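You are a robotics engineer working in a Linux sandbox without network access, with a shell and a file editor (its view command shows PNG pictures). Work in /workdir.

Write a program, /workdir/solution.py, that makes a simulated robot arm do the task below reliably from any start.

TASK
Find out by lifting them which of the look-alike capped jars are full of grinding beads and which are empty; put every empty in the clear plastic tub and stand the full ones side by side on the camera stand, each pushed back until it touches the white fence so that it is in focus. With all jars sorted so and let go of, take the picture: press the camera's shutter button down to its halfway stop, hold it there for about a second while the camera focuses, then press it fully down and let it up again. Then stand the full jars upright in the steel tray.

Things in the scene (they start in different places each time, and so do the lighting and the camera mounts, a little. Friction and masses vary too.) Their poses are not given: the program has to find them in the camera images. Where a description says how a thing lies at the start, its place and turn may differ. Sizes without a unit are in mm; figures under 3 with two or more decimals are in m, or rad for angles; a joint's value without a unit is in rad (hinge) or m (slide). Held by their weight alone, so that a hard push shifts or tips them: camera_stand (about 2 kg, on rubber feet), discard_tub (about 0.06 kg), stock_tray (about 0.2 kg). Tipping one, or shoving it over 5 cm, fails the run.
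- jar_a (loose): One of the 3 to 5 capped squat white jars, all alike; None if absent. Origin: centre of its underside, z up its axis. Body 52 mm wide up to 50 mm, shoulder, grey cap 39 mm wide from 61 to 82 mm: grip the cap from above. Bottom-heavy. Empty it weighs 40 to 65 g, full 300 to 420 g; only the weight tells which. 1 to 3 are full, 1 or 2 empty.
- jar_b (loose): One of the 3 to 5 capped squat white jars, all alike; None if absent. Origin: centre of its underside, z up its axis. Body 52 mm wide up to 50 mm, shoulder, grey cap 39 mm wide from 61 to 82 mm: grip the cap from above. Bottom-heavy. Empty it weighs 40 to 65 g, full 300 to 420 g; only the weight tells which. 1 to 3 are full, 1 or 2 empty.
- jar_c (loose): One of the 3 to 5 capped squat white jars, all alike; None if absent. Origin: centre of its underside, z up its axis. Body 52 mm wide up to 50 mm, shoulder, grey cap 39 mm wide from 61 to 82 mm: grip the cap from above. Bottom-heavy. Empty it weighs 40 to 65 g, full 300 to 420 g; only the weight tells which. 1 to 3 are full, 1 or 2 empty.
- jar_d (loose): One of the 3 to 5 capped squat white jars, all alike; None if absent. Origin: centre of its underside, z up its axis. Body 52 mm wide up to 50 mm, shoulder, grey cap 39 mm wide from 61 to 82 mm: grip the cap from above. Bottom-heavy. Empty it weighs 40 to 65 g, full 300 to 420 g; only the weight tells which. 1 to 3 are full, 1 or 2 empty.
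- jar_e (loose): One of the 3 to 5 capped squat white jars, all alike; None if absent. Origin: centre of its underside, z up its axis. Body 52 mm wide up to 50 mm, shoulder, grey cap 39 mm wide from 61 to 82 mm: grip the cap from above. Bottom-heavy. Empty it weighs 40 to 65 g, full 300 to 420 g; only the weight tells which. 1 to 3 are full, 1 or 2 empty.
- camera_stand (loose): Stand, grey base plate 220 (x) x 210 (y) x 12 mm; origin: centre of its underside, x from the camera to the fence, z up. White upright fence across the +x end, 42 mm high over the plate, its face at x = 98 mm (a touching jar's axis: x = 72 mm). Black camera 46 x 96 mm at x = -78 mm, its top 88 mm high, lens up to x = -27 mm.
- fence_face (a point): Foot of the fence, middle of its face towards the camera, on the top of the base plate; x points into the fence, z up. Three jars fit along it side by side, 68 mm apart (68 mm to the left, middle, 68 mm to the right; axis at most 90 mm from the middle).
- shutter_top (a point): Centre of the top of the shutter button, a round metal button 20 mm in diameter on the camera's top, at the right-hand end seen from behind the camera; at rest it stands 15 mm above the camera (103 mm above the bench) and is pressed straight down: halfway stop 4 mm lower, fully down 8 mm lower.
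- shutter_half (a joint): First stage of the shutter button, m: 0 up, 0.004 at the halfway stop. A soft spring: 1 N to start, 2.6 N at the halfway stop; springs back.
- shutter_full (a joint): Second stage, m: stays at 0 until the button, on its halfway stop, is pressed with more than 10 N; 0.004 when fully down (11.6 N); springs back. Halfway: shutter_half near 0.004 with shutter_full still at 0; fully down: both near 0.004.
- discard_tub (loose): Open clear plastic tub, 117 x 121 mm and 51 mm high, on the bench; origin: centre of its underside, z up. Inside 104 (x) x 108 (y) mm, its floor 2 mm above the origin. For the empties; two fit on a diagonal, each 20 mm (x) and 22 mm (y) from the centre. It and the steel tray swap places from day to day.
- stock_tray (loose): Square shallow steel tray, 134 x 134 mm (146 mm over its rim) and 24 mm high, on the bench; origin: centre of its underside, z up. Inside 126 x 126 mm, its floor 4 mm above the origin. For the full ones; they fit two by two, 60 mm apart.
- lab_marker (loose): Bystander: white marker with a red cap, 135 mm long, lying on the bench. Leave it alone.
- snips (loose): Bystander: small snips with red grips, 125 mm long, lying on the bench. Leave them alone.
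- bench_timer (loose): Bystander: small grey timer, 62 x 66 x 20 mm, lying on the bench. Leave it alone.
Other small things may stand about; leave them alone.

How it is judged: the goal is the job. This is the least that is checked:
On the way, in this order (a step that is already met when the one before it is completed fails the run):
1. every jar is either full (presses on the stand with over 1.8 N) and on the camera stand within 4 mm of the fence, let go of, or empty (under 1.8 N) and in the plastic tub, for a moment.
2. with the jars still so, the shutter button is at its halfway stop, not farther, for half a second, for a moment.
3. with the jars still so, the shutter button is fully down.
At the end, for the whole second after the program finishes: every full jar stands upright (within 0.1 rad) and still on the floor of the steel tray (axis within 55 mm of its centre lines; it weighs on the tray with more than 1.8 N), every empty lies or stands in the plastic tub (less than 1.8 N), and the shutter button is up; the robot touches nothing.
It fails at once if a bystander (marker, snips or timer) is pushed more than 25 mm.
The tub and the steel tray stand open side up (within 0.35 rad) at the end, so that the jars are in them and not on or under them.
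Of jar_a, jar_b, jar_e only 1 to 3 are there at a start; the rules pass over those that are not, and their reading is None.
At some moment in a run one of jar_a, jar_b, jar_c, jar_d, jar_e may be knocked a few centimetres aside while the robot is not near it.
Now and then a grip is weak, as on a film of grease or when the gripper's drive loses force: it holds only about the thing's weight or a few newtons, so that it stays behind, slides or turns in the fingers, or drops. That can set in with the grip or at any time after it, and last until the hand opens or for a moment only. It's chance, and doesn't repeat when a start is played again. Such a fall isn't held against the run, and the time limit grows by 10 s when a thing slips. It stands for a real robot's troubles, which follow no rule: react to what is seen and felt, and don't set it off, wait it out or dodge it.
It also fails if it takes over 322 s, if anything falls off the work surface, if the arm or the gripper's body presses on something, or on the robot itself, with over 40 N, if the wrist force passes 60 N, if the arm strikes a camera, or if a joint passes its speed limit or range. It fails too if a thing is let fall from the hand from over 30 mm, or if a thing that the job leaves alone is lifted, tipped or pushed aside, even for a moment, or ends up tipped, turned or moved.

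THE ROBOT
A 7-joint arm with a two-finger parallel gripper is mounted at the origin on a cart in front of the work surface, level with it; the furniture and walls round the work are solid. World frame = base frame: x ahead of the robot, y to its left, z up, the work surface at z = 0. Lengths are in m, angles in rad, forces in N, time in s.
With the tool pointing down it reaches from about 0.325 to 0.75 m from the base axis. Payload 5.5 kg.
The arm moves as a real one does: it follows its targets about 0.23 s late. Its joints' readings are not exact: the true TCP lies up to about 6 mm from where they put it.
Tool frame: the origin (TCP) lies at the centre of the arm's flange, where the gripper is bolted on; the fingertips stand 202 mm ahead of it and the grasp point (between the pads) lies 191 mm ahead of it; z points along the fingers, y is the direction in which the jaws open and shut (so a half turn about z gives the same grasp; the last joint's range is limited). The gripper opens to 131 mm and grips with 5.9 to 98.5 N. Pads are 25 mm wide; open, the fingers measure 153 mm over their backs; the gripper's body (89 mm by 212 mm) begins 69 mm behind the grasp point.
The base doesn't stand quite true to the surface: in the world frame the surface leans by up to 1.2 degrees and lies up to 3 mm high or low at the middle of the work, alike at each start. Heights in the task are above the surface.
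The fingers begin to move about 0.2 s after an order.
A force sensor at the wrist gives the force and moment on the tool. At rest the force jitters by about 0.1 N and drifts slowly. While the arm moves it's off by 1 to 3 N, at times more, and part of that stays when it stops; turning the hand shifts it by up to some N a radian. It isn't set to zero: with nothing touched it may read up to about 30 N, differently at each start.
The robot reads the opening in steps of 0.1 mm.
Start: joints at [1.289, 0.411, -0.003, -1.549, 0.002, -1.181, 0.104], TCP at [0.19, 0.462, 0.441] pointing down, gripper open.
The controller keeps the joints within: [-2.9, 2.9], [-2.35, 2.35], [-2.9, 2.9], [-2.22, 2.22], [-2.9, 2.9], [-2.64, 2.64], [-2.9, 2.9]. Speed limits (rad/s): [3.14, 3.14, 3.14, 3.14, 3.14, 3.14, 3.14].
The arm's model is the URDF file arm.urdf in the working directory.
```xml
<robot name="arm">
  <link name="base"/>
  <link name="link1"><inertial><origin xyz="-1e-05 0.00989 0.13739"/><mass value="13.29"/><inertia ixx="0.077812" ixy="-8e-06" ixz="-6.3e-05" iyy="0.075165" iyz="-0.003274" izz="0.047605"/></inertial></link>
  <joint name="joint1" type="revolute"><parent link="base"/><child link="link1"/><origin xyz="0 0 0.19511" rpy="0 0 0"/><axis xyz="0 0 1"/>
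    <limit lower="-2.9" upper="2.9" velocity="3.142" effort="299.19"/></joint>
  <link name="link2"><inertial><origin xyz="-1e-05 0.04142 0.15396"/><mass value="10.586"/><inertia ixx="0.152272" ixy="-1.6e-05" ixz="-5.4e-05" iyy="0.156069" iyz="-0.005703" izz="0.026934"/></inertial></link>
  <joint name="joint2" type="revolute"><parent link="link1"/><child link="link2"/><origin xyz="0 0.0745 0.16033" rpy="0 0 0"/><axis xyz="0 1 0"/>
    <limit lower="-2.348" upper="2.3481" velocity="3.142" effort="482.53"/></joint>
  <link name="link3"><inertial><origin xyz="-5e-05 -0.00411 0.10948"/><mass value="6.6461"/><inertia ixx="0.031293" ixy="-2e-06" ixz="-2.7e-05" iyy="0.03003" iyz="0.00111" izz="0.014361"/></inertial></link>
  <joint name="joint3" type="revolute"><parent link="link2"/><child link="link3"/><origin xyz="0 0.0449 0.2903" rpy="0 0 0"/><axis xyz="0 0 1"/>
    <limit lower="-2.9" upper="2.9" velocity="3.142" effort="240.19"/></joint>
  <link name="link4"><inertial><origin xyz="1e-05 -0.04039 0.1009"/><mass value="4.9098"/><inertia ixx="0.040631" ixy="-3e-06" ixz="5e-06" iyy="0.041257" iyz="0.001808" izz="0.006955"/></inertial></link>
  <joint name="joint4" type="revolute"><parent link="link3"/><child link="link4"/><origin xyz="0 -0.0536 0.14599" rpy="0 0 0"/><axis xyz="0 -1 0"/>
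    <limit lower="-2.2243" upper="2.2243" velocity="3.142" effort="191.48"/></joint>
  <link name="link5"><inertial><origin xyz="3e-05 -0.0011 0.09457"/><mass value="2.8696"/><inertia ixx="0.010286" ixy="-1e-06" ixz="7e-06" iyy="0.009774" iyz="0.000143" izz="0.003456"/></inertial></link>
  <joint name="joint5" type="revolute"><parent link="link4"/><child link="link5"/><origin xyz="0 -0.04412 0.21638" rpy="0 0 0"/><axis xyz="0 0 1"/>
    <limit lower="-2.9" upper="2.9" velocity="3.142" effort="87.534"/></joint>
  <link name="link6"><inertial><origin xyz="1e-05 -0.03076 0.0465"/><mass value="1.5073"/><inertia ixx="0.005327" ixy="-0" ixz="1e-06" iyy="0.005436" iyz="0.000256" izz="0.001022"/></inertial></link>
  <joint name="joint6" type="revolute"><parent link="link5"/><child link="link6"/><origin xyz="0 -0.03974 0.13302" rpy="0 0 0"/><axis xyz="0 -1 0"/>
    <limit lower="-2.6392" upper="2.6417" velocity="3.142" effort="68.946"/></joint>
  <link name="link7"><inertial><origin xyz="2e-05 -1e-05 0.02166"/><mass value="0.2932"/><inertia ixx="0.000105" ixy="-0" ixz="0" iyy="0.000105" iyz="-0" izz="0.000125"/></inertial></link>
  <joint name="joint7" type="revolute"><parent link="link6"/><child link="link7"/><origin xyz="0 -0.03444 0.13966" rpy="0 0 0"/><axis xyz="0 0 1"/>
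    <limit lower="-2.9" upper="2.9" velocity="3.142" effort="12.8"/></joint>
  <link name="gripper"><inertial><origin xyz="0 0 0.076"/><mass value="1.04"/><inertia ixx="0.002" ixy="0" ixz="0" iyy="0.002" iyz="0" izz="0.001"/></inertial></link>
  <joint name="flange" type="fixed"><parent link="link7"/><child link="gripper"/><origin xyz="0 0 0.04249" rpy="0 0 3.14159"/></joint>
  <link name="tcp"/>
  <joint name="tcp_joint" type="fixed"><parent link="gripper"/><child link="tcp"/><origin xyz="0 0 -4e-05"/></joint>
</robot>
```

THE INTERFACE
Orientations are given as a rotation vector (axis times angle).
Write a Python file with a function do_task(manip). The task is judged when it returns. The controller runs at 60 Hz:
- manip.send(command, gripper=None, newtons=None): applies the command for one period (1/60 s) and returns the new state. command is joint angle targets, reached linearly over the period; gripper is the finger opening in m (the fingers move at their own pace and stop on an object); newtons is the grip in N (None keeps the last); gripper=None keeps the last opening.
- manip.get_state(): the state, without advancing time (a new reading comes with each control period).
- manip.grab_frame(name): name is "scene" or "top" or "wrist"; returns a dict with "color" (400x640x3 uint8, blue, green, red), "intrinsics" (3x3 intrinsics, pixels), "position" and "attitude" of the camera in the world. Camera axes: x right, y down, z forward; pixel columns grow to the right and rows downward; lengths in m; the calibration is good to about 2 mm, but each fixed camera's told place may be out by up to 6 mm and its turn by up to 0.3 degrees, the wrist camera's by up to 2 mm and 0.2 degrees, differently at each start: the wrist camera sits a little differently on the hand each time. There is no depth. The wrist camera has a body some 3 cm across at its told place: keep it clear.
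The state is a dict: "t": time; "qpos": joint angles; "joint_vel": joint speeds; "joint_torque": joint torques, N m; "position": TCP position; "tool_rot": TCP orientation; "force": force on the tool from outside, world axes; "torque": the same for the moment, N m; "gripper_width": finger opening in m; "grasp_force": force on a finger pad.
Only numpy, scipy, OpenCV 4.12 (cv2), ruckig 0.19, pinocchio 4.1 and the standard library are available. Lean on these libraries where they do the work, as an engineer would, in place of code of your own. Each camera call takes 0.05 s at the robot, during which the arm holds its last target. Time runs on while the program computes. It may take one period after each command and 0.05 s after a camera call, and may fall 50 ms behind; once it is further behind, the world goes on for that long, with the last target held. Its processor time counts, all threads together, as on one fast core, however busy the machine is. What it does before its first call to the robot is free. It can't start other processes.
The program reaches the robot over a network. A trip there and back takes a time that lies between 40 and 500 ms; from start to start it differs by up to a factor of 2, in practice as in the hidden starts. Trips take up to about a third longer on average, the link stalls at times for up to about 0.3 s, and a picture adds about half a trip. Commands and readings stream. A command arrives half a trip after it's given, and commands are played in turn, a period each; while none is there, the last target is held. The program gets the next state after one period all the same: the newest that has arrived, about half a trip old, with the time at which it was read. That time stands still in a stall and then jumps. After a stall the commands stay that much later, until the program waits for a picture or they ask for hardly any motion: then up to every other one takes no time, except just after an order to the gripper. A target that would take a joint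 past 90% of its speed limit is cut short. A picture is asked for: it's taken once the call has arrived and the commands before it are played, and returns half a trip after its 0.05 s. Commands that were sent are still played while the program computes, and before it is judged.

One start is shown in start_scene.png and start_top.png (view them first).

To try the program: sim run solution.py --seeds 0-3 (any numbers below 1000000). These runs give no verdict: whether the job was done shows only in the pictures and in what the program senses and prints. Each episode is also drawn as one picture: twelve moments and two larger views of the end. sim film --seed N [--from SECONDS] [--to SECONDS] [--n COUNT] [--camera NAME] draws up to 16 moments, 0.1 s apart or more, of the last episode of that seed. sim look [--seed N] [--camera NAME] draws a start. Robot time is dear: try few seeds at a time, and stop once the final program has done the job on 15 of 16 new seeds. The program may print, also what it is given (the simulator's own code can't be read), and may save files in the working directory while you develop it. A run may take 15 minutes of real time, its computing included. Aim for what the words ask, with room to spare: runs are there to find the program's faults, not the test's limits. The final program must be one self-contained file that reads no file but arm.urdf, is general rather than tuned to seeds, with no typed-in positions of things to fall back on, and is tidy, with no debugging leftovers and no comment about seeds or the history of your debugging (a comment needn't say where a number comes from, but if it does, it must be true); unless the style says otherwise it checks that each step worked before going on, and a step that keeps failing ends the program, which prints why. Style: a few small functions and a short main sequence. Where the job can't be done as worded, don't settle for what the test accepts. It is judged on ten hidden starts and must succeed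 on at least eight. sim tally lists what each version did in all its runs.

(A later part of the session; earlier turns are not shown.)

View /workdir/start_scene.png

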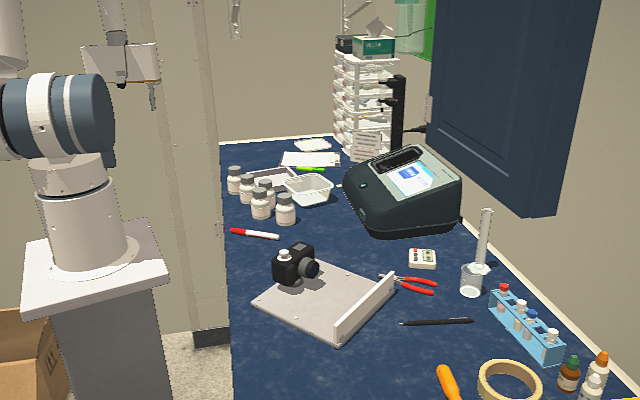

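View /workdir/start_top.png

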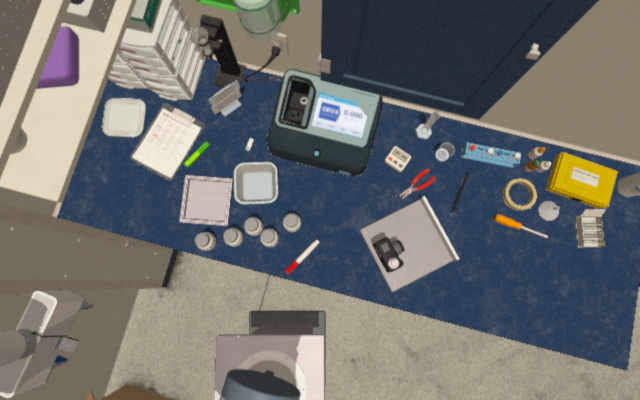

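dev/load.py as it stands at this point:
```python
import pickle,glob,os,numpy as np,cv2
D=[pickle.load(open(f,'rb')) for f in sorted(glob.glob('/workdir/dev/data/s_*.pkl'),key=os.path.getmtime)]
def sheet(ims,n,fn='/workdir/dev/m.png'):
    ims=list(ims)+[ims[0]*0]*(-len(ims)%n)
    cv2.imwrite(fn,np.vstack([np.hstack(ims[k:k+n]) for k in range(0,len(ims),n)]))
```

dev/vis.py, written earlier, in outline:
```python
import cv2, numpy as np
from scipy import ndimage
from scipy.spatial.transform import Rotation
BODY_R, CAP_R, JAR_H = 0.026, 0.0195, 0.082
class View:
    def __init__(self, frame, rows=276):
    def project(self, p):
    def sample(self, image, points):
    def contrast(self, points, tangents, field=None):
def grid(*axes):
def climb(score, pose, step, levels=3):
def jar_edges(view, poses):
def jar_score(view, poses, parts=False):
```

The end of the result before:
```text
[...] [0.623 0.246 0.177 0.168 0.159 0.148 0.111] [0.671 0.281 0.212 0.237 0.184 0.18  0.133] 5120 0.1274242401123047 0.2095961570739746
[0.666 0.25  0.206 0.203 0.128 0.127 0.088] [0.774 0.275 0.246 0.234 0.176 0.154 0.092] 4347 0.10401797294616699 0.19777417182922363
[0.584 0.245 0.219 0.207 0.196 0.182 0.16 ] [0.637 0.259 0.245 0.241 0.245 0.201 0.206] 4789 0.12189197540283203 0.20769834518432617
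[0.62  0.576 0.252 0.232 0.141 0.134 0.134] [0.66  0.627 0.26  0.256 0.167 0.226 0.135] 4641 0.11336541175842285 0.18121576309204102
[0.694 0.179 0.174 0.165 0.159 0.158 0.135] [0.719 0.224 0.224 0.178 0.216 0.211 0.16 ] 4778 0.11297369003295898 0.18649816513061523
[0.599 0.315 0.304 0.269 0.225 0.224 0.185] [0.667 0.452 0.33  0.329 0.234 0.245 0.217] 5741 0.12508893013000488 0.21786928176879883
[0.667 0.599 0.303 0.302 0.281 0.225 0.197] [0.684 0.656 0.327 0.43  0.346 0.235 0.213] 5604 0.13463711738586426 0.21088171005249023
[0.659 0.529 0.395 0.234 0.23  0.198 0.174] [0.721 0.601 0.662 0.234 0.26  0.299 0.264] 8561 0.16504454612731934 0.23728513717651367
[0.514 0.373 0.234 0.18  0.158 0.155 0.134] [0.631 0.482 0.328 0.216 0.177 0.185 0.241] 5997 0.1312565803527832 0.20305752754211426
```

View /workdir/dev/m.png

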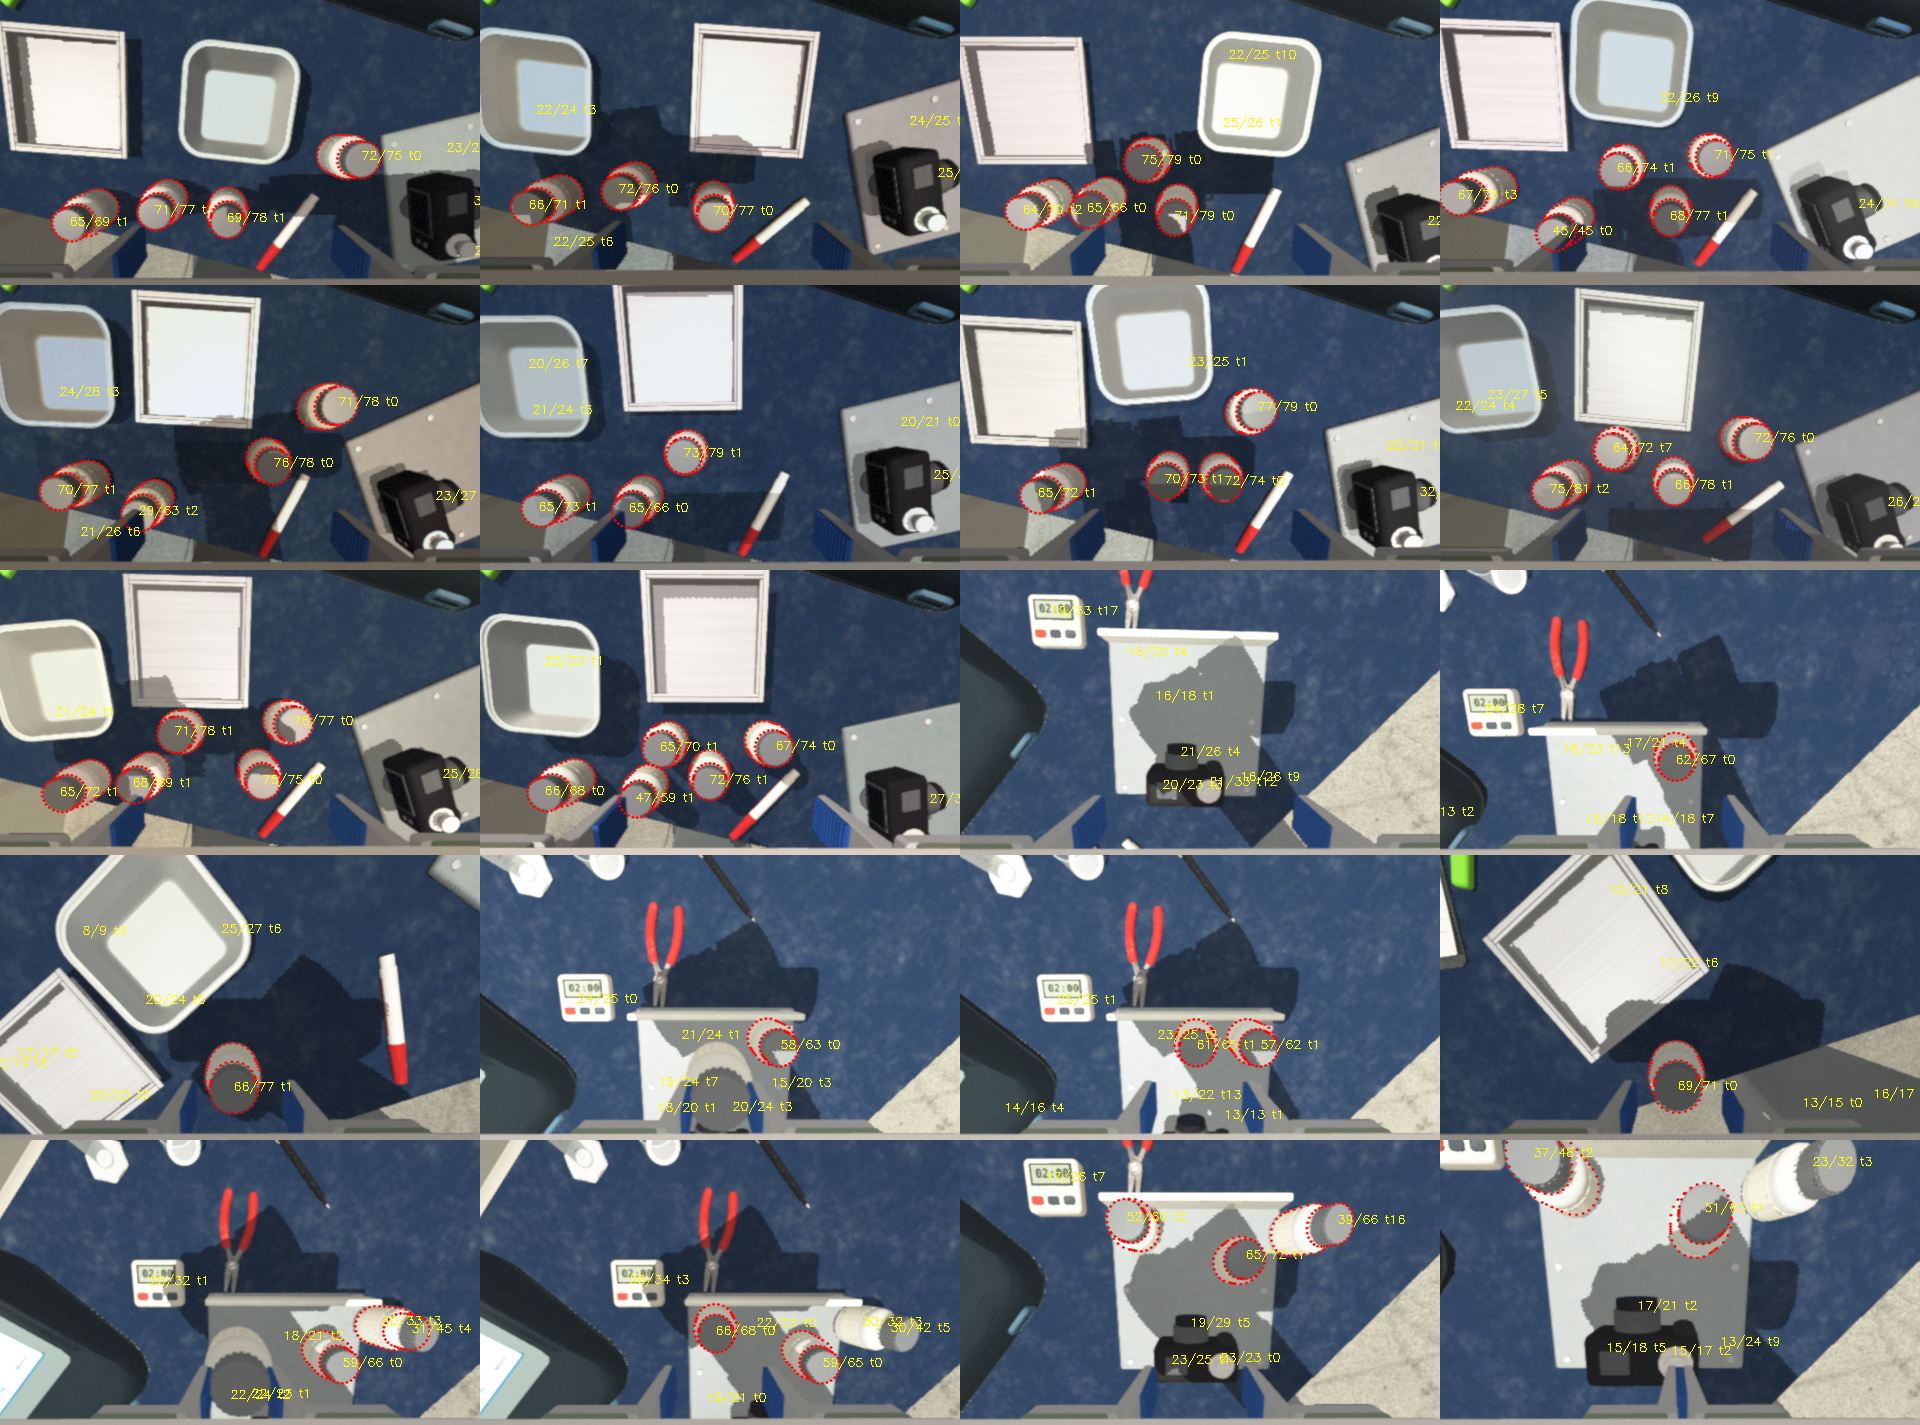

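```bash
cd /workdir/dev; cat > t3.py <<'E'
from load import *
import vis
from vis import *
np.set_printoptions(precision=1,suppress=True,linewidth=150)
def peaks(v):
    xs,ys=np.arange(.3,.68,.002),np.arange(-.55,.35,.002)
    G=grid(xs,ys,[0.083],[0],[0]); S=np.zeros(len(G))
    ok=np.flatnonzero(np.concatenate([v.sample(v.pale,g[:,None,:3]).min(1) for g in np.array_split(G,5)])>.5)
    S[ok]=jar_score(v,G[ok]); S=S.reshape(len(xs),-1)
    return G[np.flatnonzero(((S==ndimage.maximum_filter(S,21))&(S>.55)).ravel())]
def zfit(v,p):
    ray=(v.eye-p[:3])/(v.eye-p[:3])[2]
    f=lambda P:jar_score(v,np.c_[P[:,:2]+P[:,2:3]*ray[:2],p[2]+P[:,2],P[:,3:]])
    q,s=climb(f,np.r_[p[:2],0,0,0],[.001,.001,.004,0,0],4); return p[2]+q[2]
out=[]
for d in D:
    a,b=View(d['wrist'][0]),View(d['wrist'][1]); A=peaks(a)
    for p in peaks(b):
        k=np.linalg.norm(A-p,axis=1)
        if k.min()>.012: continue
        pa=climb(lambda P:jar_score(a,P),A[k.argmin()],[.001,.001,0,0,0],4)[0]; pb=climb(lambda P:jar_score(b,P),p,[.001,.001,0,0,0],4)[0]
        rs=[(v.eye,(q[:3]-v.eye)/np.linalg.norm(q[:3]-v.eye)) for v,q in((a,pa),(b,pb))]
        X=np.linalg.solve(sum(np.eye(3)-np.outer(d,d) for p,d in rs),sum((np.eye(3)-np.outer(d,d))@p for p,d in rs))
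        out.append(np.r_[X,zfit(a,pa),zfit(b,pb)]*1000-[0,0,82,82,82])
out=np.array(out); print(out[np.argsort(out[:,1])])
print(np.linalg.lstsq(np.c_[out[:,0]-500,out[:,1],out[:,0]*0+1],out[:,2])[0]*1000)
F,L=pickle.load(open('p3.pkl','rb'))
for i in (1,5,9,4,8,12,13):
    v=View(F[i]); print(i,[ (p[:2]*1000,round(zfit(v,p)*1000-82,1)) for p in peaks(v)])
E
python3 t3.py
```

```text
[[ 533.6 -106.5   -0.1    0.    -6. ]
 [ 495.7  -85.9   -3.1   -8.    -5.5]
 [ 470.9  -66.3   -3.8   -7.5   -8. ]
 [ 528.3  -65.1   -3.4   -6.5   -3.5]
 [ 497.8  -63.6   -5.    -7.    -5. ]
 [ 493.9  -42.8   -4.1  -11.5   -8.5]
 [ 468.   -41.1   -3.3   -7.    -4.5]
 [ 431.5  -30.7   -4.4   -6.5   -6.5]
 [ 442.8    3.    -2.5   -6.    -6. ]
 [ 428.9    3.    -3.3   -6.5   -5. ]
 [ 423.3    7.    -2.6  -11.5   -8. ]
 [ 421.1   10.9   -0.5   -9.5   -5. ]
 [ 425.    24.9   -1.6   -5.5   -3.5]
 [ 450.4   35.7   -0.7   -9.    -4. ]
 [ 479.6   36.6   -1.2   -4.    -5.5]
 [ 488.5   59.7   -1.3   -5.5   -2.5]
 [ 469.8   63.1   -1.3  -10.5   -6.5]
 [ 480.1   66.3   -3.2  -10.    -8.5]
 [ 486.1   67.8   -2.6   -6.5   -8.5]
 [ 484.7   72.1   -1.6  -11.5   -8.5]
 [ 431.6   93.9   -1.1   -7.    -6.5]
 [ 410.3   93.9    0.1   -5.5   -6.5]
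 [ 455.4  109.6   -1.7   -5.5   -6. ]
 [ 427.8  119.2   -1.5   -6.    -4. ]
 [ 434.8  123.8    0.9   -5.    -3.5]
 [ 438.7  144.6    0.1   -5.    -6.5]
 [ 433.9  180.8    0.3   -2.5   -6.5]
 [ 417.9  193.    -0.1   -4.5   -4.5]
 [ 432.5  197.1    0.6   -2.5  -10. ]
 [ 418.3  197.7   -0.    -7.5   -6.5]
 [ 437.3  203.4    0.    -5.5   -6.5]
 [ 418.3  203.5    2.1   -5.5   -6. ]
 [ 417.5  203.8   -0.4   -4.    -6. ]
 [ 437.8  213.1   -0.2   -7.    -5.5]
 [ 449.8  247.7   -0.4   -8.    -8. ]]
[   -1.6    12.3 -2399.1]
1 [(array([518., -72.]), np.float64(-5.5))]
5 [(array([454.,  62.]), np.float64(-4.5))]
9 [(array([416., 210.]), np.float64(-3.5))]
4 [(array([ 432., -430.]), np.float64(2.0))]
8 [(array([ 430., -430.]), np.float64(0.5)), (array([ 492., -400.]), np.float64(3.0))]
12 [(array([ 430., -388.]), np.float64(0.5)), (array([ 554., -370.]), np.float64(-1.0))]
13 [(array([ 432., -392.]), np.float64(6.5))]
```

```bash
cd /workdir; cat > solution.py <<'E'
"""Sort jars by weight, photograph the full ones, then stock them in the tray.

Hand poses are (x, y, z, yaw) of the fingertips; yaw is the side the wrist camera is on.
Fixture poses are (x, y, z, yaw) of their origins.
Jar poses are (x, y, z) of the cap's top and the (x, y) rotation vector of their tilt.
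"""
from collections import deque

import cv2
import numpy as np
import pinocchio as pin
import ruckig
from scipy import ndimage
from scipy.spatial.transform import Rotation

DT = 1 / 60
UP = np.array([0.0, 0.0, 1.0])
REACH = (0.30, 0.75)
FINGERTIP = 0.202       # flange to fingertips
CAMERA_AHEAD = 0.074    # tool axis to wrist camera
WRIST_ROWS = 276        # the gripper's body fills the wrist picture below this row

BODY_R, CAP_R, JAR_H = 0.026, 0.0195, 0.082
FULL_N = 1.8            # weight that parts full jars from empty ones
JAR_MATCH = 0.45        # least share of a jar's outline that counts as a sighting
UPRIGHT = 0.12          # greatest tilt seen on a jar that stands properly
GRIP_N, GRIP_DEPTH, GRIP_OPENING, RELEASE_OPENING = 22, 0.014, 0.056, 0.050
CARRY_Z = 0.19          # a held jar clears everything in the work area
HOVER_Z, OVERVIEW_Z = 0.135, 0.34
FENCE_X = 0.072         # axis of a jar that touches the fence


class Failed(Exception):
    """A step that could not be done."""


def grid(*axes):
    return np.stack(np.meshgrid(*axes, indexing="ij"), -1).reshape(-1, len(axes))


def span(half, step):
    return np.arange(-half, half + step / 2, step)


def spoke(angle):
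    return np.stack([np.cos(angle), np.sin(angle), np.zeros_like(angle)], -1)


def turn(vectors, yaw):
    """Turn vectors about z; an array of yaws adds a leading axis."""
    rot = Rotation.from_rotvec(np.multiply.outer(yaw, UP)).as_matrix()
    return np.asarray(vectors) @ np.swapaxes(rot, -1, -2)


def gap(a, b):
    return np.hypot(a[0] - b[0], a[1] - b[1])


def tilt(jar):
    return np.hypot(jar[3], jar[4])


# ---------------------------------------------------------------- arm

class Arm:
    """Straight-line and force-guided motion with the hand pointing down."""

    JOINTS = [0, 1, 3, 4, 5, 6]     # the redundant joint 3 stays where it is

    def __init__(self, manip):
        self.manip = manip
        self.model = pin.buildModelFromUrdf("arm.urdf")
        self.data = self.model.createData()
        self.tcp = self.model.getFrameId("tcp")
        self.state = manip.get_state()
        self.forces = deque([self.state["force"]], maxlen=18)
        self.q = np.array(self.state["qpos"])
        side = Rotation.from_rotvec(self.state["tool_rot"]).apply([1, 0, 0])
        self.pose = np.r_[self.tip(), np.arctan2(side[1], side[0])]

    def tip(self):
        return self.state["position"] + Rotation.from_rotvec(self.state["tool_rot"]).apply(FINGERTIP * UP)

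    def aim(self, pose):
        """Make a hand pose the target, for one period."""
        rot = Rotation.from_euler("xz", [np.pi, pose[3]]).as_matrix()
        flange = pose[:3] - FINGERTIP * rot[:, 2]
        q = self.q.copy()
        for _ in range(10):
            jac = pin.computeFrameJacobian(self.model, self.data, q, self.tcp, pin.LOCAL_WORLD_ALIGNED)
            at = pin.updateFramePlacement(self.model, self.data, self.tcp)
            error = np.r_[flange - at.translation, pin.log3(rot @ at.rotation.T)]
            if np.abs(error).max() < 1e-6:
                break
            q[self.JOINTS] += np.linalg.solve(jac[:, self.JOINTS], error)
        else:
            raise Failed(f"the hand cannot reach {np.round(pose, 3)}")
        if np.any(np.abs(q) > self.model.upperPositionLimit - 0.02):
            raise Failed(f"a joint would pass its range at {np.round(pose, 3)}")
        self.q, self.pose = q, np.array(pose)
        self.tick()

    def tick(self, **gripper):
        self.state = self.manip.send(self.q, **gripper)
        self.forces.append(self.state["force"])

    def wait(self, seconds):
        for _ in range(round(seconds / DT)):
            self.tick()

    def move(self, position, yaw=None, speed=0.35):
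        plan = ruckig.InputParameter(4)
        plan.current_position = list(self.pose)
        plan.target_position = [*position, self.pose[3] if yaw is None else yaw]
        plan.max_velocity = [speed] * 3 + [1.6]
        plan.max_acceleration = [1.0] * 3 + [4.0]
        plan.max_jerk = [8.0] * 3 + [30.0]
        plan.synchronization = ruckig.Synchronization.Phase
        path = ruckig.Trajectory(4)
        ruckig.Ruckig(4).calculate(plan, path)
        for t in np.arange(DT, path.duration + DT, DT):
            self.aim(np.array(path.at_time(min(t, path.duration))[0]))

    def lift_to(self, z, speed=0.35):
        self.move([*self.pose[:2], z], speed=speed)

    def travel(self, position, yaw):
        """Go to a pose without crossing the bench below carrying height."""
        if self.pose[2] < CARRY_Z:
            self.lift_to(CARRY_Z)
        self.move([*position[:2], max(position[2], CARRY_Z)], yaw)
        self.move(position)

    def settle(self):
        """Wait until the arm has caught up with its target."""
        for _ in range(round(2 / DT)):
            self.tick()
            if (np.linalg.norm(self.tip() - self.pose[:3]) < 0.0015
                    and np.abs(self.state["joint_vel"]).max() < 0.015):
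                return

    def force(self):
        """The force reading, averaged over a short rest."""
        self.wait(self.forces.maxlen * DT)
        return np.mean(self.forces, axis=0)

    def feel(self, direction, distance, speed, newtons, tare):
        """Creep until something pushes back; returns where that was, or None."""
        for _ in range(round(distance / speed / DT)):
            self.aim(self.pose + np.r_[direction * speed * DT, 0])
            if (tare - np.mean(list(self.forces)[-3:], axis=0)) @ direction > newtons:
                return self.tip()
        return None

    def fingers(self, opening):
        """Move the fingers and wait until they have arrived or stopped on something."""
        self.tick(gripper=opening, newtons=GRIP_N)
        began = self.state["t"]
        widths = deque([(began, self.state["gripper_width"])], maxlen=9)
        while self.state["t"] < began + 3 and abs(widths[-1][1] - opening) > 0.001:
            self.tick()
            if self.state["t"] > widths[-1][0]:
                widths.append((self.state["t"], self.state["gripper_width"]))
            if opening == 0 and self.state["grasp_force"] > 1 and np.ptp(widths, axis=0)[1] < 0.0003:
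                break

    def holds_cap(self):
        return abs(self.state["gripper_width"] - 2 * CAP_R) < 0.004

    def look(self):
        self.settle()
        return View(self.manip.grab_frame("wrist"), WRIST_ROWS)


# ---------------------------------------------------------------- vision

class View:
    """A picture as an edge field that is indifferent to exposure and shadow."""

    def __init__(self, frame, rows=None):
        self.eye = np.asarray(frame["position"])
        self.matrix = frame["intrinsics"] @ Rotation.from_rotvec(frame["attitude"]).as_matrix().T
        blue, _, red = cv2.split(cv2.GaussianBlur(frame["color"][:rows].astype(np.float32), (0, 0), 0.9))
        slope = cv2.merge([cv2.Sobel(red, -1, 1, 0), cv2.Sobel(red, -1, 0, 1)]) / 8
        ridge = cv2.dilate(np.linalg.norm(slope, axis=2), np.ones((3, 3)))
        bluish = (blue - red) / (blue + red + 20)
        self.red = red
        self.edges = slope / np.hypot(ridge, 2 + 0.012 * red)[..., None]
        self.not_bench = np.clip((0.7 - bluish / np.percentile(bluish, 88)) / 0.3, 0, 1).astype(np.float32)

    def project(self, points):
        scaled = (points - self.eye) @ self.matrix.T
        return scaled[..., :2] / scaled[..., 2:]

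    def sample(self, image, points):
        """Values of an image at a two-dimensional array of world points."""
        return cv2.remap(image, self.project(points).astype(np.float32), None, cv2.INTER_LINEAR)

    def contrast(self, points, tangents):
        """Edge strength across and along a curve, and the curve's length in the picture."""
        run = self.project(points + 0.001 * tangents) - self.project(points)
        length = np.linalg.norm(run, axis=-1) + 1e-9
        edge = self.sample(self.edges, points)
        across = edge[..., 0] * run[..., 1] - edge[..., 1] * run[..., 0]
        return across / length, (edge * run).sum(-1) / length, length


def best_fit(score, starts, steps):
    """Take the best of the starting poses and refine it by pattern search."""
    pose = starts[score(starts).argmax()]
    moves = grid(*[[0, -step, step] if step else [0] for step in steps])
    for _ in range(3):
        for _ in range(10):
            scores = score(pose + moves)
            pose = pose + moves[scores.argmax()]
            if scores.argmax() == 0:
                break
        moves = moves / 2
    return pose, scores.max()


def rounded_box(half_x, half_y, radius, z):
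    """Points and outward normals round a level rectangle with rounded corners."""
    points, normals = [], []
    for quarter, (a, b) in enumerate([(half_x, half_y), (half_y, half_x)] * 2):
        side = grid([a], np.linspace(radius - b, b - radius, 18)[1:-1], [z])
        corner = spoke(np.linspace(0, np.pi / 2, 8 if radius else 0))
        points += [turn(np.r_[side, [a - radius, b - radius, z] + radius * corner], quarter * np.pi / 2)]
        normals += [turn(np.r_[spoke(np.zeros(len(side))), corner], quarter * np.pi / 2)]
    return np.vstack(points), np.vstack(normals)


def outline_score(view, outline, poses):
    """How well a bright shape's outline matches the picture at each pose."""
    points, normals = outline
    across, along, _ = view.contrast(poses[:, None, :3] + turn(points, poses[:, 3]),
                                     turn(np.cross(UP, normals), poses[:, 3]))
    return (across - np.abs(along)).mean(1)


def jar_score(view, jars):
    """How well the silhouettes of cap and body match the picture at each pose."""
    rot = Rotation.from_rotvec(np.c_[jars[:, 3:], np.zeros(len(jars))]).as_matrix()
    foot = jars[:, None, :3] - JAR_H * rot[:, None, :, 2]
    eye = (view.eye - foot) @ rot
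    off_axis = np.linalg.norm(eye[..., :2], axis=-1)
    ring = spoke(np.linspace(0, 2 * np.pi, 24, endpoint=False))
    score = 0
    for radius, low, high in ((CAP_R, 0.061, JAR_H), (BODY_R, 0.002, 0.050)):
        heights = np.where((eye * ring).sum(-1) > radius, low, high)
        flanks = (np.arctan2(eye[..., 1], eye[..., 0])
                  + np.arccos(radius / np.maximum(off_axis, radius)) * np.repeat([1, -1], 4))
        flank_heights = np.tile(np.linspace(low, high, 9)[1::2], 2)
        points = np.concatenate([radius * ring + heights[..., None] * UP,
                                 radius * spoke(flanks) + flank_heights[:, None] * UP], axis=1)
        tangents = np.r_[np.cross(UP, ring) * radius * np.pi / 12, np.tile(UP * (high - low) / 4, (8, 1))]
        seen = np.ones(points.shape[:2])
        seen[:, len(ring):] = off_axis > radius
        if radius == BODY_R:
            ray = eye - points
            at_cap = points + ray * (0.075 - points[..., 2:]) / np.maximum(ray[..., 2:], 0.001)
            seen *= np.linalg.norm(at_cap[..., :2], axis=-1) > CAP_R + 0.001
        to_world = np.swapaxes(rot, 1, 2)
        across, along, length = view.contrast(foot + points @ to_world, 200 * tangents @ to_world)
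        score += np.average(np.abs(across) - np.abs(along), axis=1, weights=seen * length + 1e-9) / 2
    return score


class Fixture:
    """The stand, the tub or the tray: its shape, its pose and the jars put on it."""

    def __init__(self, name, outline, floor, slots, slack, eye_x):
        self.name, self.outline, self.floor, self.slots = name, outline, floor, slots
        self.slack = slack      # how far (x, y) from its slot a jar still counts as in place
        self.eye_x = eye_x      # where along its x axis the wrist camera looks at it from
        self.pose = None
        self.taken = []

    def world(self, x, y, z=0.0):
        return self.pose[:3] + turn([x, y, z], self.pose[3])

    def local(self, points):
        return turn(points[..., :3] - self.pose[:3], -self.pose[3])

    def covers(self, points):
        return np.all(np.abs(self.local(points)[..., :2]) < self.outline[0][:, :2].max(0), axis=-1)

    def spot(self, top):
        """Find it roughly in the overhead picture: a patch of its size, with bench all round."""
        cell, half = 0.003, 60
        points, normals = self.outline
        xs, ys = np.arange(0, REACH[1] + 0.15, cell), span(REACH[1], cell)
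        places = grid(xs, ys, [np.median(points[:, 2])]).reshape(len(xs), len(ys), 3)
        patch = top.sample(top.not_bench, places)
        in_reach = np.hypot(places[..., 0], places[..., 1]) < REACH[1]
        found = []
        for yaw in span(np.pi / 4, 0.06):
            kernel = np.zeros((2 * half + 1,) * 2, np.float32)
            for outward, weight in ((-0.015, 0.5), (-0.006, 1), (0.006, -1)):
                cells = np.round(turn(points + outward * normals, yaw)[:, :2] / cell).astype(int)
                np.add.at(kernel, tuple(cells.T + half), weight)
            match = cv2.filter2D(patch, -1, kernel) * in_reach
            found.append((match.max(), *places.reshape(-1, 3)[match.argmax(), :2], 0, yaw))
        self.pose = np.array(max(found)[1:])

    def fit(self, view, height_too=False):
        """Refine its pose in a wrist picture."""
        starts = self.pose + grid(span(0.04, 0.002), span(0.04, 0.002), [0], span(0.08, 0.04))
        pose, score = best_fit(lambda poses: outline_score(view, self.outline, poses), starts,
                               [0.001, 0.001, 0.002 * height_too, 0.015])
        if score < 0.3:
            raise Failed(f"the {self.name} is not to be seen where it was")
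        self.pose = pose

    def inspect(self, arm):
        """Move over it, measure its pose afresh and return the picture."""
        arm.travel([*self.world(self.eye_x - CAMERA_AHEAD, 0)[:2], CARRY_Z], self.pose[3])
        view = arm.look()
        self.fit(view)
        return view

    def seated(self, jar, slot):
        return tilt(jar) < UPRIGHT and np.all(np.abs(self.local(jar)[:2] - slot) < self.slack)

    def free_slot(self, jars):
        others = [self.local(jar) for jar in jars] + self.taken
        return next((slot for slot in self.slots if all(gap(slot, other) > 0.054 for other in others)), None)


class Bench:
    """What is known of the work area."""

    def __init__(self):
        plate, normals = rounded_box(0.110, 0.105, 0, 0.012)
        plate[normals[:, 0] > 0.5] += [-0.002, 0, 0.042]    # that end shows the fence's top edge
        corners = [(1, 1), (-1, -1), (1, -1), (-1, 1)]
        self.stand = Fixture("camera stand", (plate, normals), 0.012,
                             [(FENCE_X, y) for y in (0, 0.068, -0.068)], (0.003, 0.012), 0.08)
        self.tub = Fixture("tub", rounded_box(0.0636, 0.0656, 0.030, 0.051), 0.002,
                           [(0.021 * x, 0.021 * y) for x, y in corners], (0.012, 0.012), -0.025)
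        self.tray = Fixture("tray", rounded_box(0.073, 0.073, 0, 0.024), 0.004,
                            [(0.030 * x, 0.030 * y) for x, y in corners], (0.012, 0.012), -0.025)
        self.fixtures = (self.tub, self.tray, self.stand)
        self.plane = None       # bench height as a linear function of (x, y, 1)
        self.button = None      # the shutter button in the stand's frame
        self.homes = []         # where the jars stood at first
        self.jars = []          # the jars as last seen, except one that is in the hand

    def floor(self, points):
        """Height of whatever a jar at these places would stand on."""
        z = points[..., :2] @ self.plane[:2] + self.plane[2]
        return z + sum(fixture.floor * fixture.covers(points) for fixture in self.fixtures)

    def find_jars(self, view, centre, half_x, half_y):
        """The standing or leaning jars in a rectangle of the bench."""
        xs, ys = centre[0] + span(half_x, 0.002), centre[1] + span(half_y, 0.002)
        caps = grid(xs, ys, [0], [0], [0])
        caps[:, 2] = self.floor(caps) + JAR_H
        likely = view.sample(view.not_bench, caps[:, :3].reshape(len(xs), len(ys), 3)) > 0.5
        likely = ndimage.binary_erosion(likely, iterations=5)
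        scores = np.zeros(likely.shape)
        for part in np.array_split(np.flatnonzero(likely), 4):
            scores.flat[part] = jar_score(view, caps[part]) if len(part) else 0
        peaks = np.flatnonzero((scores == ndimage.maximum_filter(scores, 15)) & (scores > 0.25))
        leanings = grid(span(0.002, 0.002), span(0.002, 0.002), [0], span(0.5, 0.1), span(0.5, 0.1))
        fits = []
        for peak in peaks:
            level = best_fit(lambda poses: jar_score(view, poses), caps[[peak]], [0.001, 0.001, 0, 0, 0])
            askew = best_fit(lambda poses: jar_score(view, poses), caps[peak] + leanings,
                             [0.001, 0.001, 0, 0.05, 0.05])
            fits.append(askew if askew[1] > level[1] + 0.12 else level)
        jars = []
        for jar, score in sorted(fits, key=lambda fit: -fit[1]):
            if score > JAR_MATCH and all(gap(jar, other) > 0.04 for other in jars):
                jars.append(jar)
        return jars

    def overview(self, arm):
        """The jars round the tub and the tray, as seen from high above."""
        centre = (self.tub.pose[:3] + self.tray.pose[:3]) / 2 - [0.09, 0.06, 0]
        arm.tick(gripper=0.131)
        arm.travel([centre[0] - CAMERA_AHEAD, centre[1], OVERVIEW_Z], 0.0)
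        view = arm.look()
        self.tub.fit(view)
        self.tray.fit(view)
        return self.find_jars(view, centre, 0.19, 0.36)

    def around(self, fixture, arm, margin):
        """The jars on and near a fixture."""
        return self.find_jars(fixture.inspect(arm), fixture.pose, margin, margin)


def survey(arm):
    """Locate the fixtures, the bench's plane, the shutter button and the jars."""
    bench = Bench()
    stand = bench.stand
    top = View(arm.manip.grab_frame("top"))
    for fixture in bench.fixtures:
        fixture.spot(top)
    yaws = stand.pose[3] + np.pi / 2 * np.arange(-2, 2)
    black_camera = grid(span(0.01, 0.01) - 0.078, span(0.04, 0.01), [0.07])
    stand.pose[3] = yaws[top.sample(top.red, stand.pose[:3] + turn(black_camera, yaws)).mean(1).argmin()]

    for fixture in sorted(bench.fixtures, key=lambda each: (each is stand, gap(each.pose, arm.pose))):
        arm.travel([*fixture.world(-CAMERA_AHEAD, 0)[:2], CARRY_Z + 0.02], fixture.pose[3])
        view = arm.look()
        fixture.fit(view, height_too=True)
    bench.button = find_button(view, stand)

    # The three fixtures are nearly in line, so the slopes are drawn towards level.
    origins = np.array([fixture.pose[:3] for fixture in bench.fixtures])
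    terms = np.r_[np.c_[origins[:, :2], np.ones(3)], 0.1 * np.eye(2, 3)]
    bench.plane = np.linalg.lstsq(terms, np.r_[origins[:, 2], 0, 0], rcond=None)[0]
    return bench


def find_button(view, stand):
    """The shutter button's top in the stand's frame, found by the bright collar round it."""
    collar = spoke(np.linspace(0, 2 * np.pi, 32, endpoint=False))
    places = grid(span(0.006, 0.001) - 0.078, np.arange(-0.048, 0, 0.001), [0.096])
    starts = np.c_[stand.pose[:3] + turn(places, stand.pose[3]), np.zeros(len(places))]
    pose, score = best_fit(lambda poses: outline_score(view, (0.014 * collar, collar), poses),
                           starts, [0.001, 0.001, 0, 0])
    if score < 0.3:
        raise Failed("the shutter button is not to be seen")
    return np.r_[stand.local(pose)[:2], 0.103]


# ---------------------------------------------------------------- handling one jar

def finger_room(jar, yaw, others):
    """Clearance between the open fingers round a jar and the caps of the others."""
    room = 0.012
    for other in others:
        x, y, _ = np.abs(turn(other[:3] - jar[:3], -yaw))
        room = min(room, np.hypot(max(x - 0.0125, 0), max(y - GRIP_OPENING / 2 - 0.011, 0)) - CAP_R)
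    return room


def grip_yaw(jar, others, usual):
    """Keep the fingers clear of other jars, and close along a leaning jar's slope to right it."""
    def merit(yaw):
        crosswise = abs(spoke(yaw)[:2] @ [jar[4], -jar[3]])
        return finger_room(jar, yaw, others) - 0.002 * abs(yaw - usual) - 0.03 * crosswise
    return max(usual + span(1.5, 0.1), key=merit)


class Grasp:
    """A jar in the fingers."""

    def __init__(self, arm, cap_z):
        self.arm = arm
        view = arm.look()
        starts = np.r_[arm.tip()[:2], cap_z, 0, 0] + grid(span(0.006, 0.001), span(0.004, 0.001), [0], [0], [0])
        jar, _ = best_fit(lambda poses: jar_score(view, poses), starts, [0.001, 0.001, 0, 0, 0])
        self.cap = turn(jar[:3] - arm.tip(), -arm.pose[3])     # from the fingertips, turning with the hand
        self.weight = None

    def sag(self):
        """How far the jar has slid down in the fingers; None if it is askew or gone."""
        view = self.arm.look()
        cap = self.arm.tip() + turn(self.cap, self.arm.pose[3])
        starts = np.r_[cap, 0, 0] + grid([0], [0], np.arange(-0.018, 0.005, 0.001), span(0.3, 0.1), span(0.3, 0.1))
        jar, score = best_fit(lambda poses: jar_score(view, poses), starts, [0, 0, 0.001, 0.04, 0.04])
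        in_place = self.arm.holds_cap() and score > 0.35 and tilt(jar) < UPRIGHT
        return abs(cap[2] - jar[2]) if in_place else None

    def tips_for(self, foot):
        """Where the fingertips are when the jar's underside is at a point."""
        return foot + JAR_H * UP - turn(self.cap, self.arm.pose[3])


def pick_and_weigh(arm, bench, jar):
    """Grip a jar by its cap and lift it a little; returns the grasp, or None if that failed."""
    others = [other for other in bench.jars if other is not jar]
    yaw = grip_yaw(jar, others, bench.stand.pose[3] if bench.stand.covers(jar) else 0.0)
    arm.tick(gripper=GRIP_OPENING)
    arm.travel([*jar[:2], HOVER_Z], yaw)
    seen = sorted(bench.find_jars(arm.look(), jar, 0.09, 0.09), key=lambda other: gap(other, jar))
    if not seen or gap(seen[0], jar) > 0.015 or finger_room(seen[0], yaw, seen[1:]) < 0.002:
        print("the jars are not as last seen; looking again")
        return None
    jar, bench.jars = seen[0], others
    arm.move([*jar[:2], jar[2] + 0.015])
    arm.lift_to(jar[2] - GRIP_DEPTH, speed=0.08)
    arm.settle()
    tare = arm.force()
    arm.fingers(0)
    grasp = Grasp(arm, jar[2])
    arm.lift_to(arm.pose[2] + 0.02, speed=0.06)
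    arm.settle()
    grasp.weight = (tare - arm.force())[2]
    sag = grasp.sag()
    if sag is not None and sag < 0.003 and arm.state["grasp_force"] > GRIP_N / 2:
        return grasp
    print("the grip did not hold; trying afresh")
    if arm.holds_cap():
        arm.feel(-UP, 0.022, 0.008, 3, arm.force())
    arm.fingers(GRIP_OPENING)
    return None


def set_down(arm, grasp, foot, fence=None):
    """Lower the held jar to a point, push it on to the fence if there is one, and let go.

    Returns the weight that left the hand, or None if the jar was not properly put down.
    """
    tips = grasp.tips_for(foot)
    arm.travel(tips + 0.022 * UP, arm.pose[3])
    sag = grasp.sag()
    if not arm.holds_cap():
        return None
    arm.lift_to(tips[2] + 0.005 + (0.017 if sag is None else sag), speed=0.06)
    arm.settle()
    hanging = arm.force()
    touch = arm.feel(-UP, 0.035, 0.005, 1.5, hanging)
    if touch is not None:
        arm.lift_to(touch[2])
    if touch is not None and fence is not None and arm.holds_cap():
        arm.lift_to(touch[2] + 0.002)
        arm.wait(0.3)
        touch = arm.feel(fence, 0.016, 0.004, 1.5, arm.force())
    arm.wait(0.2)
    placed = touch is not None and arm.holds_cap()
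    arm.fingers(RELEASE_OPENING)
    weight = (arm.force() - hanging)[2]
    return weight if placed else None


def move_jar(arm, bench, jar, shelf):
    """Weigh a jar and put it on the shelf if it is full, else in the tub; True if that went well."""
    grasp = pick_and_weigh(arm, bench, jar)
    if grasp is None:
        return False
    full = grasp.weight > FULL_N
    target = shelf if full else bench.tub
    print(f"{arm.state['t']:.0f} s: jar of {grasp.weight:.1f} N goes to the {target.name}")
    slot = target.free_slot(bench.around(target, arm, 0.13))
    if not arm.holds_cap():
        print("the jar slipped out on the way")
        return False
    if slot is None or grasp.sag() is None:
        print("no room for the jar, or it hangs askew; putting it aside")
        home = max(bench.homes, key=lambda place: min((gap(place, other) for other in bench.jars), default=1))
        set_down(arm, grasp, home[:3] - JAR_H * UP)
        return False
    fence = spoke(target.pose[3]) if target is bench.stand else None
    foot = target.world(*slot, target.floor) - (0 if fence is None else 0.006 * fence)
    weight = set_down(arm, grasp, foot, fence)
    if weight is None or (weight > FULL_N) != full:
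        print(f"the jar was not put down as planned (weight felt: {weight})")
        return False
    target.taken.append(slot)
    return True


# ---------------------------------------------------------------- the job

def misplaced_jars(arm, bench, stand_first):
    """Look the work over and return jars that are not where they were put; none if all are."""
    bench.jars, seated = [], 0
    for at_stand in (stand_first, not stand_first):
        if at_stand:
            arm.tick(gripper=0.131)
            jars, fixtures = bench.around(bench.stand, arm, 0.2), [bench.stand]
        else:
            jars, fixtures = bench.overview(arm), [bench.tub, bench.tray]
            jars = [jar for jar in jars if not bench.stand.covers(jar)]
        jars = [jar for jar in jars if all(gap(jar, other) > 0.035 for other in bench.jars)]
        bench.jars += jars
        bench.homes = bench.homes or jars
        for fixture in fixtures:
            fixture.taken = [slot for slot in fixture.taken if any(fixture.seated(jar, slot) for jar in jars)]
            jars = [jar for jar in jars if not any(fixture.seated(jar, slot) for slot in fixture.taken)]
            seated += len(fixture.taken)
        if jars:
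            return sorted(jars, key=lambda jar: (not any(each.covers(jar) for each in bench.fixtures),
                                                 gap(jar, bench.stand.pose)))
    if seated < max(len(bench.homes), 3):
        raise Failed("a jar is missing")
    return []


def sort_jars(arm, bench, shelf, jars):
    """Move jars until a fresh look finds the full ones on the shelf and the empties in the tub."""
    for _ in range(8):
        for jar in jars:
            if not move_jar(arm, bench, jar, shelf):
                break
        jars = misplaced_jars(arm, bench, stand_first=bench.stand.covers(arm.pose))
        if not jars:
            return
    raise Failed(f"the jars keep ending up off the {shelf.name} and the tub")


def press_shutter(arm, bench):
    """Press to the halfway stop, hold, press home and let up; True if each stage was felt."""
    button = bench.stand.world(*bench.button)
    arm.tick(gripper=0)
    arm.travel(button + 0.02 * UP, bench.stand.pose[3])
    arm.fingers(0)
    arm.lift_to(button[2] + 0.009, speed=0.03)
    arm.settle()
    tare = arm.force()
    done = False
    top = arm.feel(-UP, 0.016, 0.003, 0.8, tare)
    if top is not None:
        arm.lift_to(top[2] - 0.0027, speed=0.003)
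        arm.feel(-UP, 0.004, 0.0005, 4.5, tare)
        arm.wait(0.7)
        held, halfway = (arm.force() - tare)[2], arm.tip()[2]
        if 3.5 < held < 9:
            bottom = arm.feel(-UP, 0.008, 0.002, 13.5, tare)
            done = bottom is not None and halfway - bottom[2] > 0.003
            arm.wait(0.2)
        print(f"{arm.state['t']:.0f} s: shutter held with {held:.1f} N, fully pressed: {done}")
    arm.lift_to(button[2] + 0.02, speed=0.03)
    return done


def photograph(arm, bench):
    """Take the picture; take it again if a jar turns out to have been shifted meanwhile."""
    for _ in range(4):
        if press_shutter(arm, bench):
            shifted = misplaced_jars(arm, bench, stand_first=False)
            if not shifted:
                return
            sort_jars(arm, bench, bench.stand, shifted)
    raise Failed("the picture could not be taken")


def do_task(manip):
    arm = Arm(manip)
    try:
        bench = survey(arm)
        sort_jars(arm, bench, bench.stand, misplaced_jars(arm, bench, stand_first=False))
        photograph(arm, bench)
        bench.stand.taken = []
        sort_jars(arm, bench, bench.tray, [jar for jar in bench.jars if bench.stand.covers(jar)])
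        print(f"{arm.state['t']:.0f} s: done; {len(bench.tray.taken)} full in the tray, "
              f"{len(bench.tub.taken)} empty in the tub")
    except Failed as why:
        print(f"stopped: {why}")
E
cat > dev/wrap.py <<'E'

# ---- development logging
import pickle, hashlib, traceback
_task=do_task
class _Spy:
    def __init__(s,m): s.m=m; s.L=[]; s.F=[]; s.st=m.get_state()
    def get_state(s): return s.m.get_state()
    def send(s,q,**k):
        st=s.st=s.m.send(q,**k); a=_A[0]
        s.L.append(np.r_[st['t'],a.pose[:4],st['position']+Rotation.from_rotvec(st['tool_rot']).apply(FINGERTIP*UP),st['force'],st['gripper_width'],st['grasp_force']]); return st
    def grab_frame(s,n):
        f=s.m.grab_frame(n); s.F.append((s.st['t'],n,f,[])); return f
_A=[];_S=[];_B=[]
_ai=Arm.__init__
def _ai2(s,m): _ai(s,m); _A.append(s)
Arm.__init__=_ai2
_bi=Bench.__init__
def _bi2(s): _bi(s); _B.append(s)
Bench.__init__=_bi2
_bf=best_fit
def best_fit(*a):
    r=_bf(*a); _S[0].F[-1][3].append(r); return r
_fe=Arm.feel
def _fe2(s,d,dist,v,n,tare):
    p=s.pose[:3].copy(); r=_fe(s,d,dist,v,n,tare); print('   feel %.1f'%s.state['t'],np.round(d,1),'v',v,None if r is None else round(1000*(r-p)@d,1)); return r
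Arm.feel=_fe2
def do_task(m):
    np.set_printoptions(precision=4,suppress=True,linewidth=150)
    spy=_Spy(m); _S.append(spy)
    try: _task(spy)
    except Exception: traceback.print_exc(); print(traceback.format_exc())
    finally:
        b=_B[0]; tag=hashlib.md5(spy.F[0][2]['position'].tobytes()).hexdigest()[:6]
        print('tag',tag,'plane',b.plane,'button',b.button)
        pickle.dump((spy.F,np.array(spy.L),dict(plane=b.plane,button=b.button,poses=[f.pose for f in b.fixtures])),open('dev/data/r_%s.pkl'%tag,'wb'))
E
cat > dev/t4.py <<'E'
import sys; sys.path.insert(0,'/workdir')
from load import *
from solution import *
import time
np.set_printoptions(precision=4,suppress=True,linewidth=150)
for d in D:
    b=Bench(); top=View(d['top']); W=[View(f,276) for f in d['wrist']]; t=time.time()
    for f in b.fixtures: f.spot(top)
    stand=b.stand
    yaws = stand.pose[3] + np.pi / 2 * np.arange(-2, 2)
    black_camera = grid(span(0.01, 0.01) - 0.078, span(0.04, 0.01), [0.07])
    dk=top.sample(top.red, stand.pose[:3] + turn(black_camera, yaws)).mean(1); stand.pose[3] = yaws[dk.argmin()]
    print(dk,time.time()-t)
    for f in b.fixtures:
        v=W[2] if f is stand else W[0] if f.pose[1]>.12 else W[1]
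        p=f.pose.copy(); t=time.time(); f.fit(v,True); print(f.name,p,f.pose,outline_score(v,f.outline,f.pose[None]),time.time()-t)
    print(find_button(W[2],stand))
E
cd dev; python3 t4.py
```

```text
[169.1395  90.7908 168.2863 164.4324] 0.47972989082336426
tub [ 0.558  -0.003   0.     -0.1254] [ 0.553  -0.0015 -0.0005 -0.1104] [0.9302] 0.18166494369506836
tray [ 0.561   0.      0.     -0.1254] [ 0.557  -0.0022 -0.02   -0.1066] [0.5403] 0.0864567756652832
camera stand [ 0.447  -0.315   0.     -1.3362] [ 0.446  -0.323  -0.006  -1.3399] [0.7161] 0.07818412780761719
[-0.0759 -0.0278  0.103 ]
[187.1931 110.1296 197.3225 181.9898] 0.45285463333129883
tub [ 0.558   0.204   0.     -0.1254] [ 0.5605  0.2095  0.     -0.1179] [0.9253] 0.13460969924926758
tray [ 0.561  -0.045   0.     -0.0654] [ 0.568  -0.0427  0.     -0.0579] [0.9137] 0.08199882507324219
camera stand [ 0.471  -0.297   0.     -1.2762] [ 0.4795 -0.3045 -0.006  -1.2837] [0.6618] 0.08132624626159668
[-0.0761 -0.0282  0.103 ]
[183.205  120.4609 187.7827 183.3572] 0.45076704025268555
tub [ 0.558  -0.078   0.     -0.0654] [ 0.5615 -0.069   0.     -0.0841] [0.9234] 0.11460399627685547
tray [0.552  0.198  0.     0.0546] [ 0.5535  0.2075  0.0025 -0.0004] [0.9199] 0.0796501636505127
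camera stand [ 0.423  -0.345   0.     -1.2162] [ 0.4285 -0.3442 -0.0045 -1.2012] [0.7533] 0.08131885528564453
[-0.0762 -0.0279  0.103 ]
[205.2164 107.8619 210.7319 204.9068] 0.4453396797180176
tub [ 0.588   0.048   0.     -0.1254] [ 0.5962  0.0515 -0.0015 -0.1216] [0.7584] 0.12354469299316406
tray [ 0.567   0.207   0.     -0.0654] [ 0.5718  0.2113  0.0005 -0.0291] [0.9299] 0.07803821563720703
camera stand [ 0.441  -0.258   0.     -1.0962] [ 0.456  -0.2647 -0.007  -1.1074] [0.6658] 0.08401155471801758
[-0.0742 -0.0289  0.103 ]
[197.9104 110.9159 200.5558 191.1125] 0.45481395721435547
tub [ 0.573   0.201   0.     -0.0654] [ 0.5725  0.2063  0.001  -0.0366] [0.9356] 0.13940191268920898
tray [ 0.582   0.045   0.     -0.0654] [ 0.5855  0.0498  0.0025 -0.0541] [0.9179] 0.08280253410339355
camera stand [ 0.435  -0.285   0.     -1.1562] [ 0.4443 -0.29   -0.0045 -1.1449] [0.7541] 0.07615184783935547
[-0.0756 -0.028   0.103 ]
[194.3163 115.3062 195.4296 194.4905] 0.4836091995239258
tub [0.561  0.207  0.     0.0546] [0.561  0.214  0.0015 0.0071] [0.9364] 0.13207006454467773
tray [ 0.564   0.213   0.     -0.0054] [ 0.5663  0.2115 -0.017   0.0096] [0.5624] 0.08750677108764648
camera stand [ 0.453  -0.291   0.     -1.3362] [ 0.4585 -0.2937 -0.0035 -1.3324] [0.6581] 0.08118462562561035
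[-0.0757 -0.0278  0.103 ]
[191.4386 104.5115 192.4715 185.1065] 0.4845304489135742
tub [0.603  0.048  0.     0.0546] [0.6028 0.05   0.0015 0.0796] [0.6828] 0.1176753044128418
tray [ 0.558   0.207   0.     -0.0654] [ 0.5583  0.212   0.0025 -0.0441] [0.9182] 0.08289217948913574
camera stand [ 0.435  -0.3     0.     -1.2762] [ 0.4385 -0.3067 -0.005  -1.3012] [0.6949] 0.08279061317443848
[-0.0755 -0.0281  0.103 ]
[188.3387 102.1295 188.4151 179.5417] 0.4868903160095215
tub [0.573  0.222  0.     0.0546] [0.5683 0.2255 0.0015 0.0984] [0.9242] 0.13413643836975098
tray [ 0.591   0.048   0.     -0.1254] [ 0.585   0.0485  0.002  -0.0929] [0.9245] 0.0810079574584961
camera stand [ 0.438  -0.294   0.     -1.1562] [ 0.4303 -0.2882 -0.005  -1.1412] [0.643] 0.08166646957397461
Traceback (most recent call last):
  File "/workdir/dev/t4.py", line 17, in <module>
    print(find_button(W[2],stand))
          ~~~~~~~~~~~^^^^^^^^^^^^
  File "/workdir/solution.py", line 425, in find_button
    raise Failed("the shutter button is not to be seen")
solution.Failed: the shutter button is not to be seen
```

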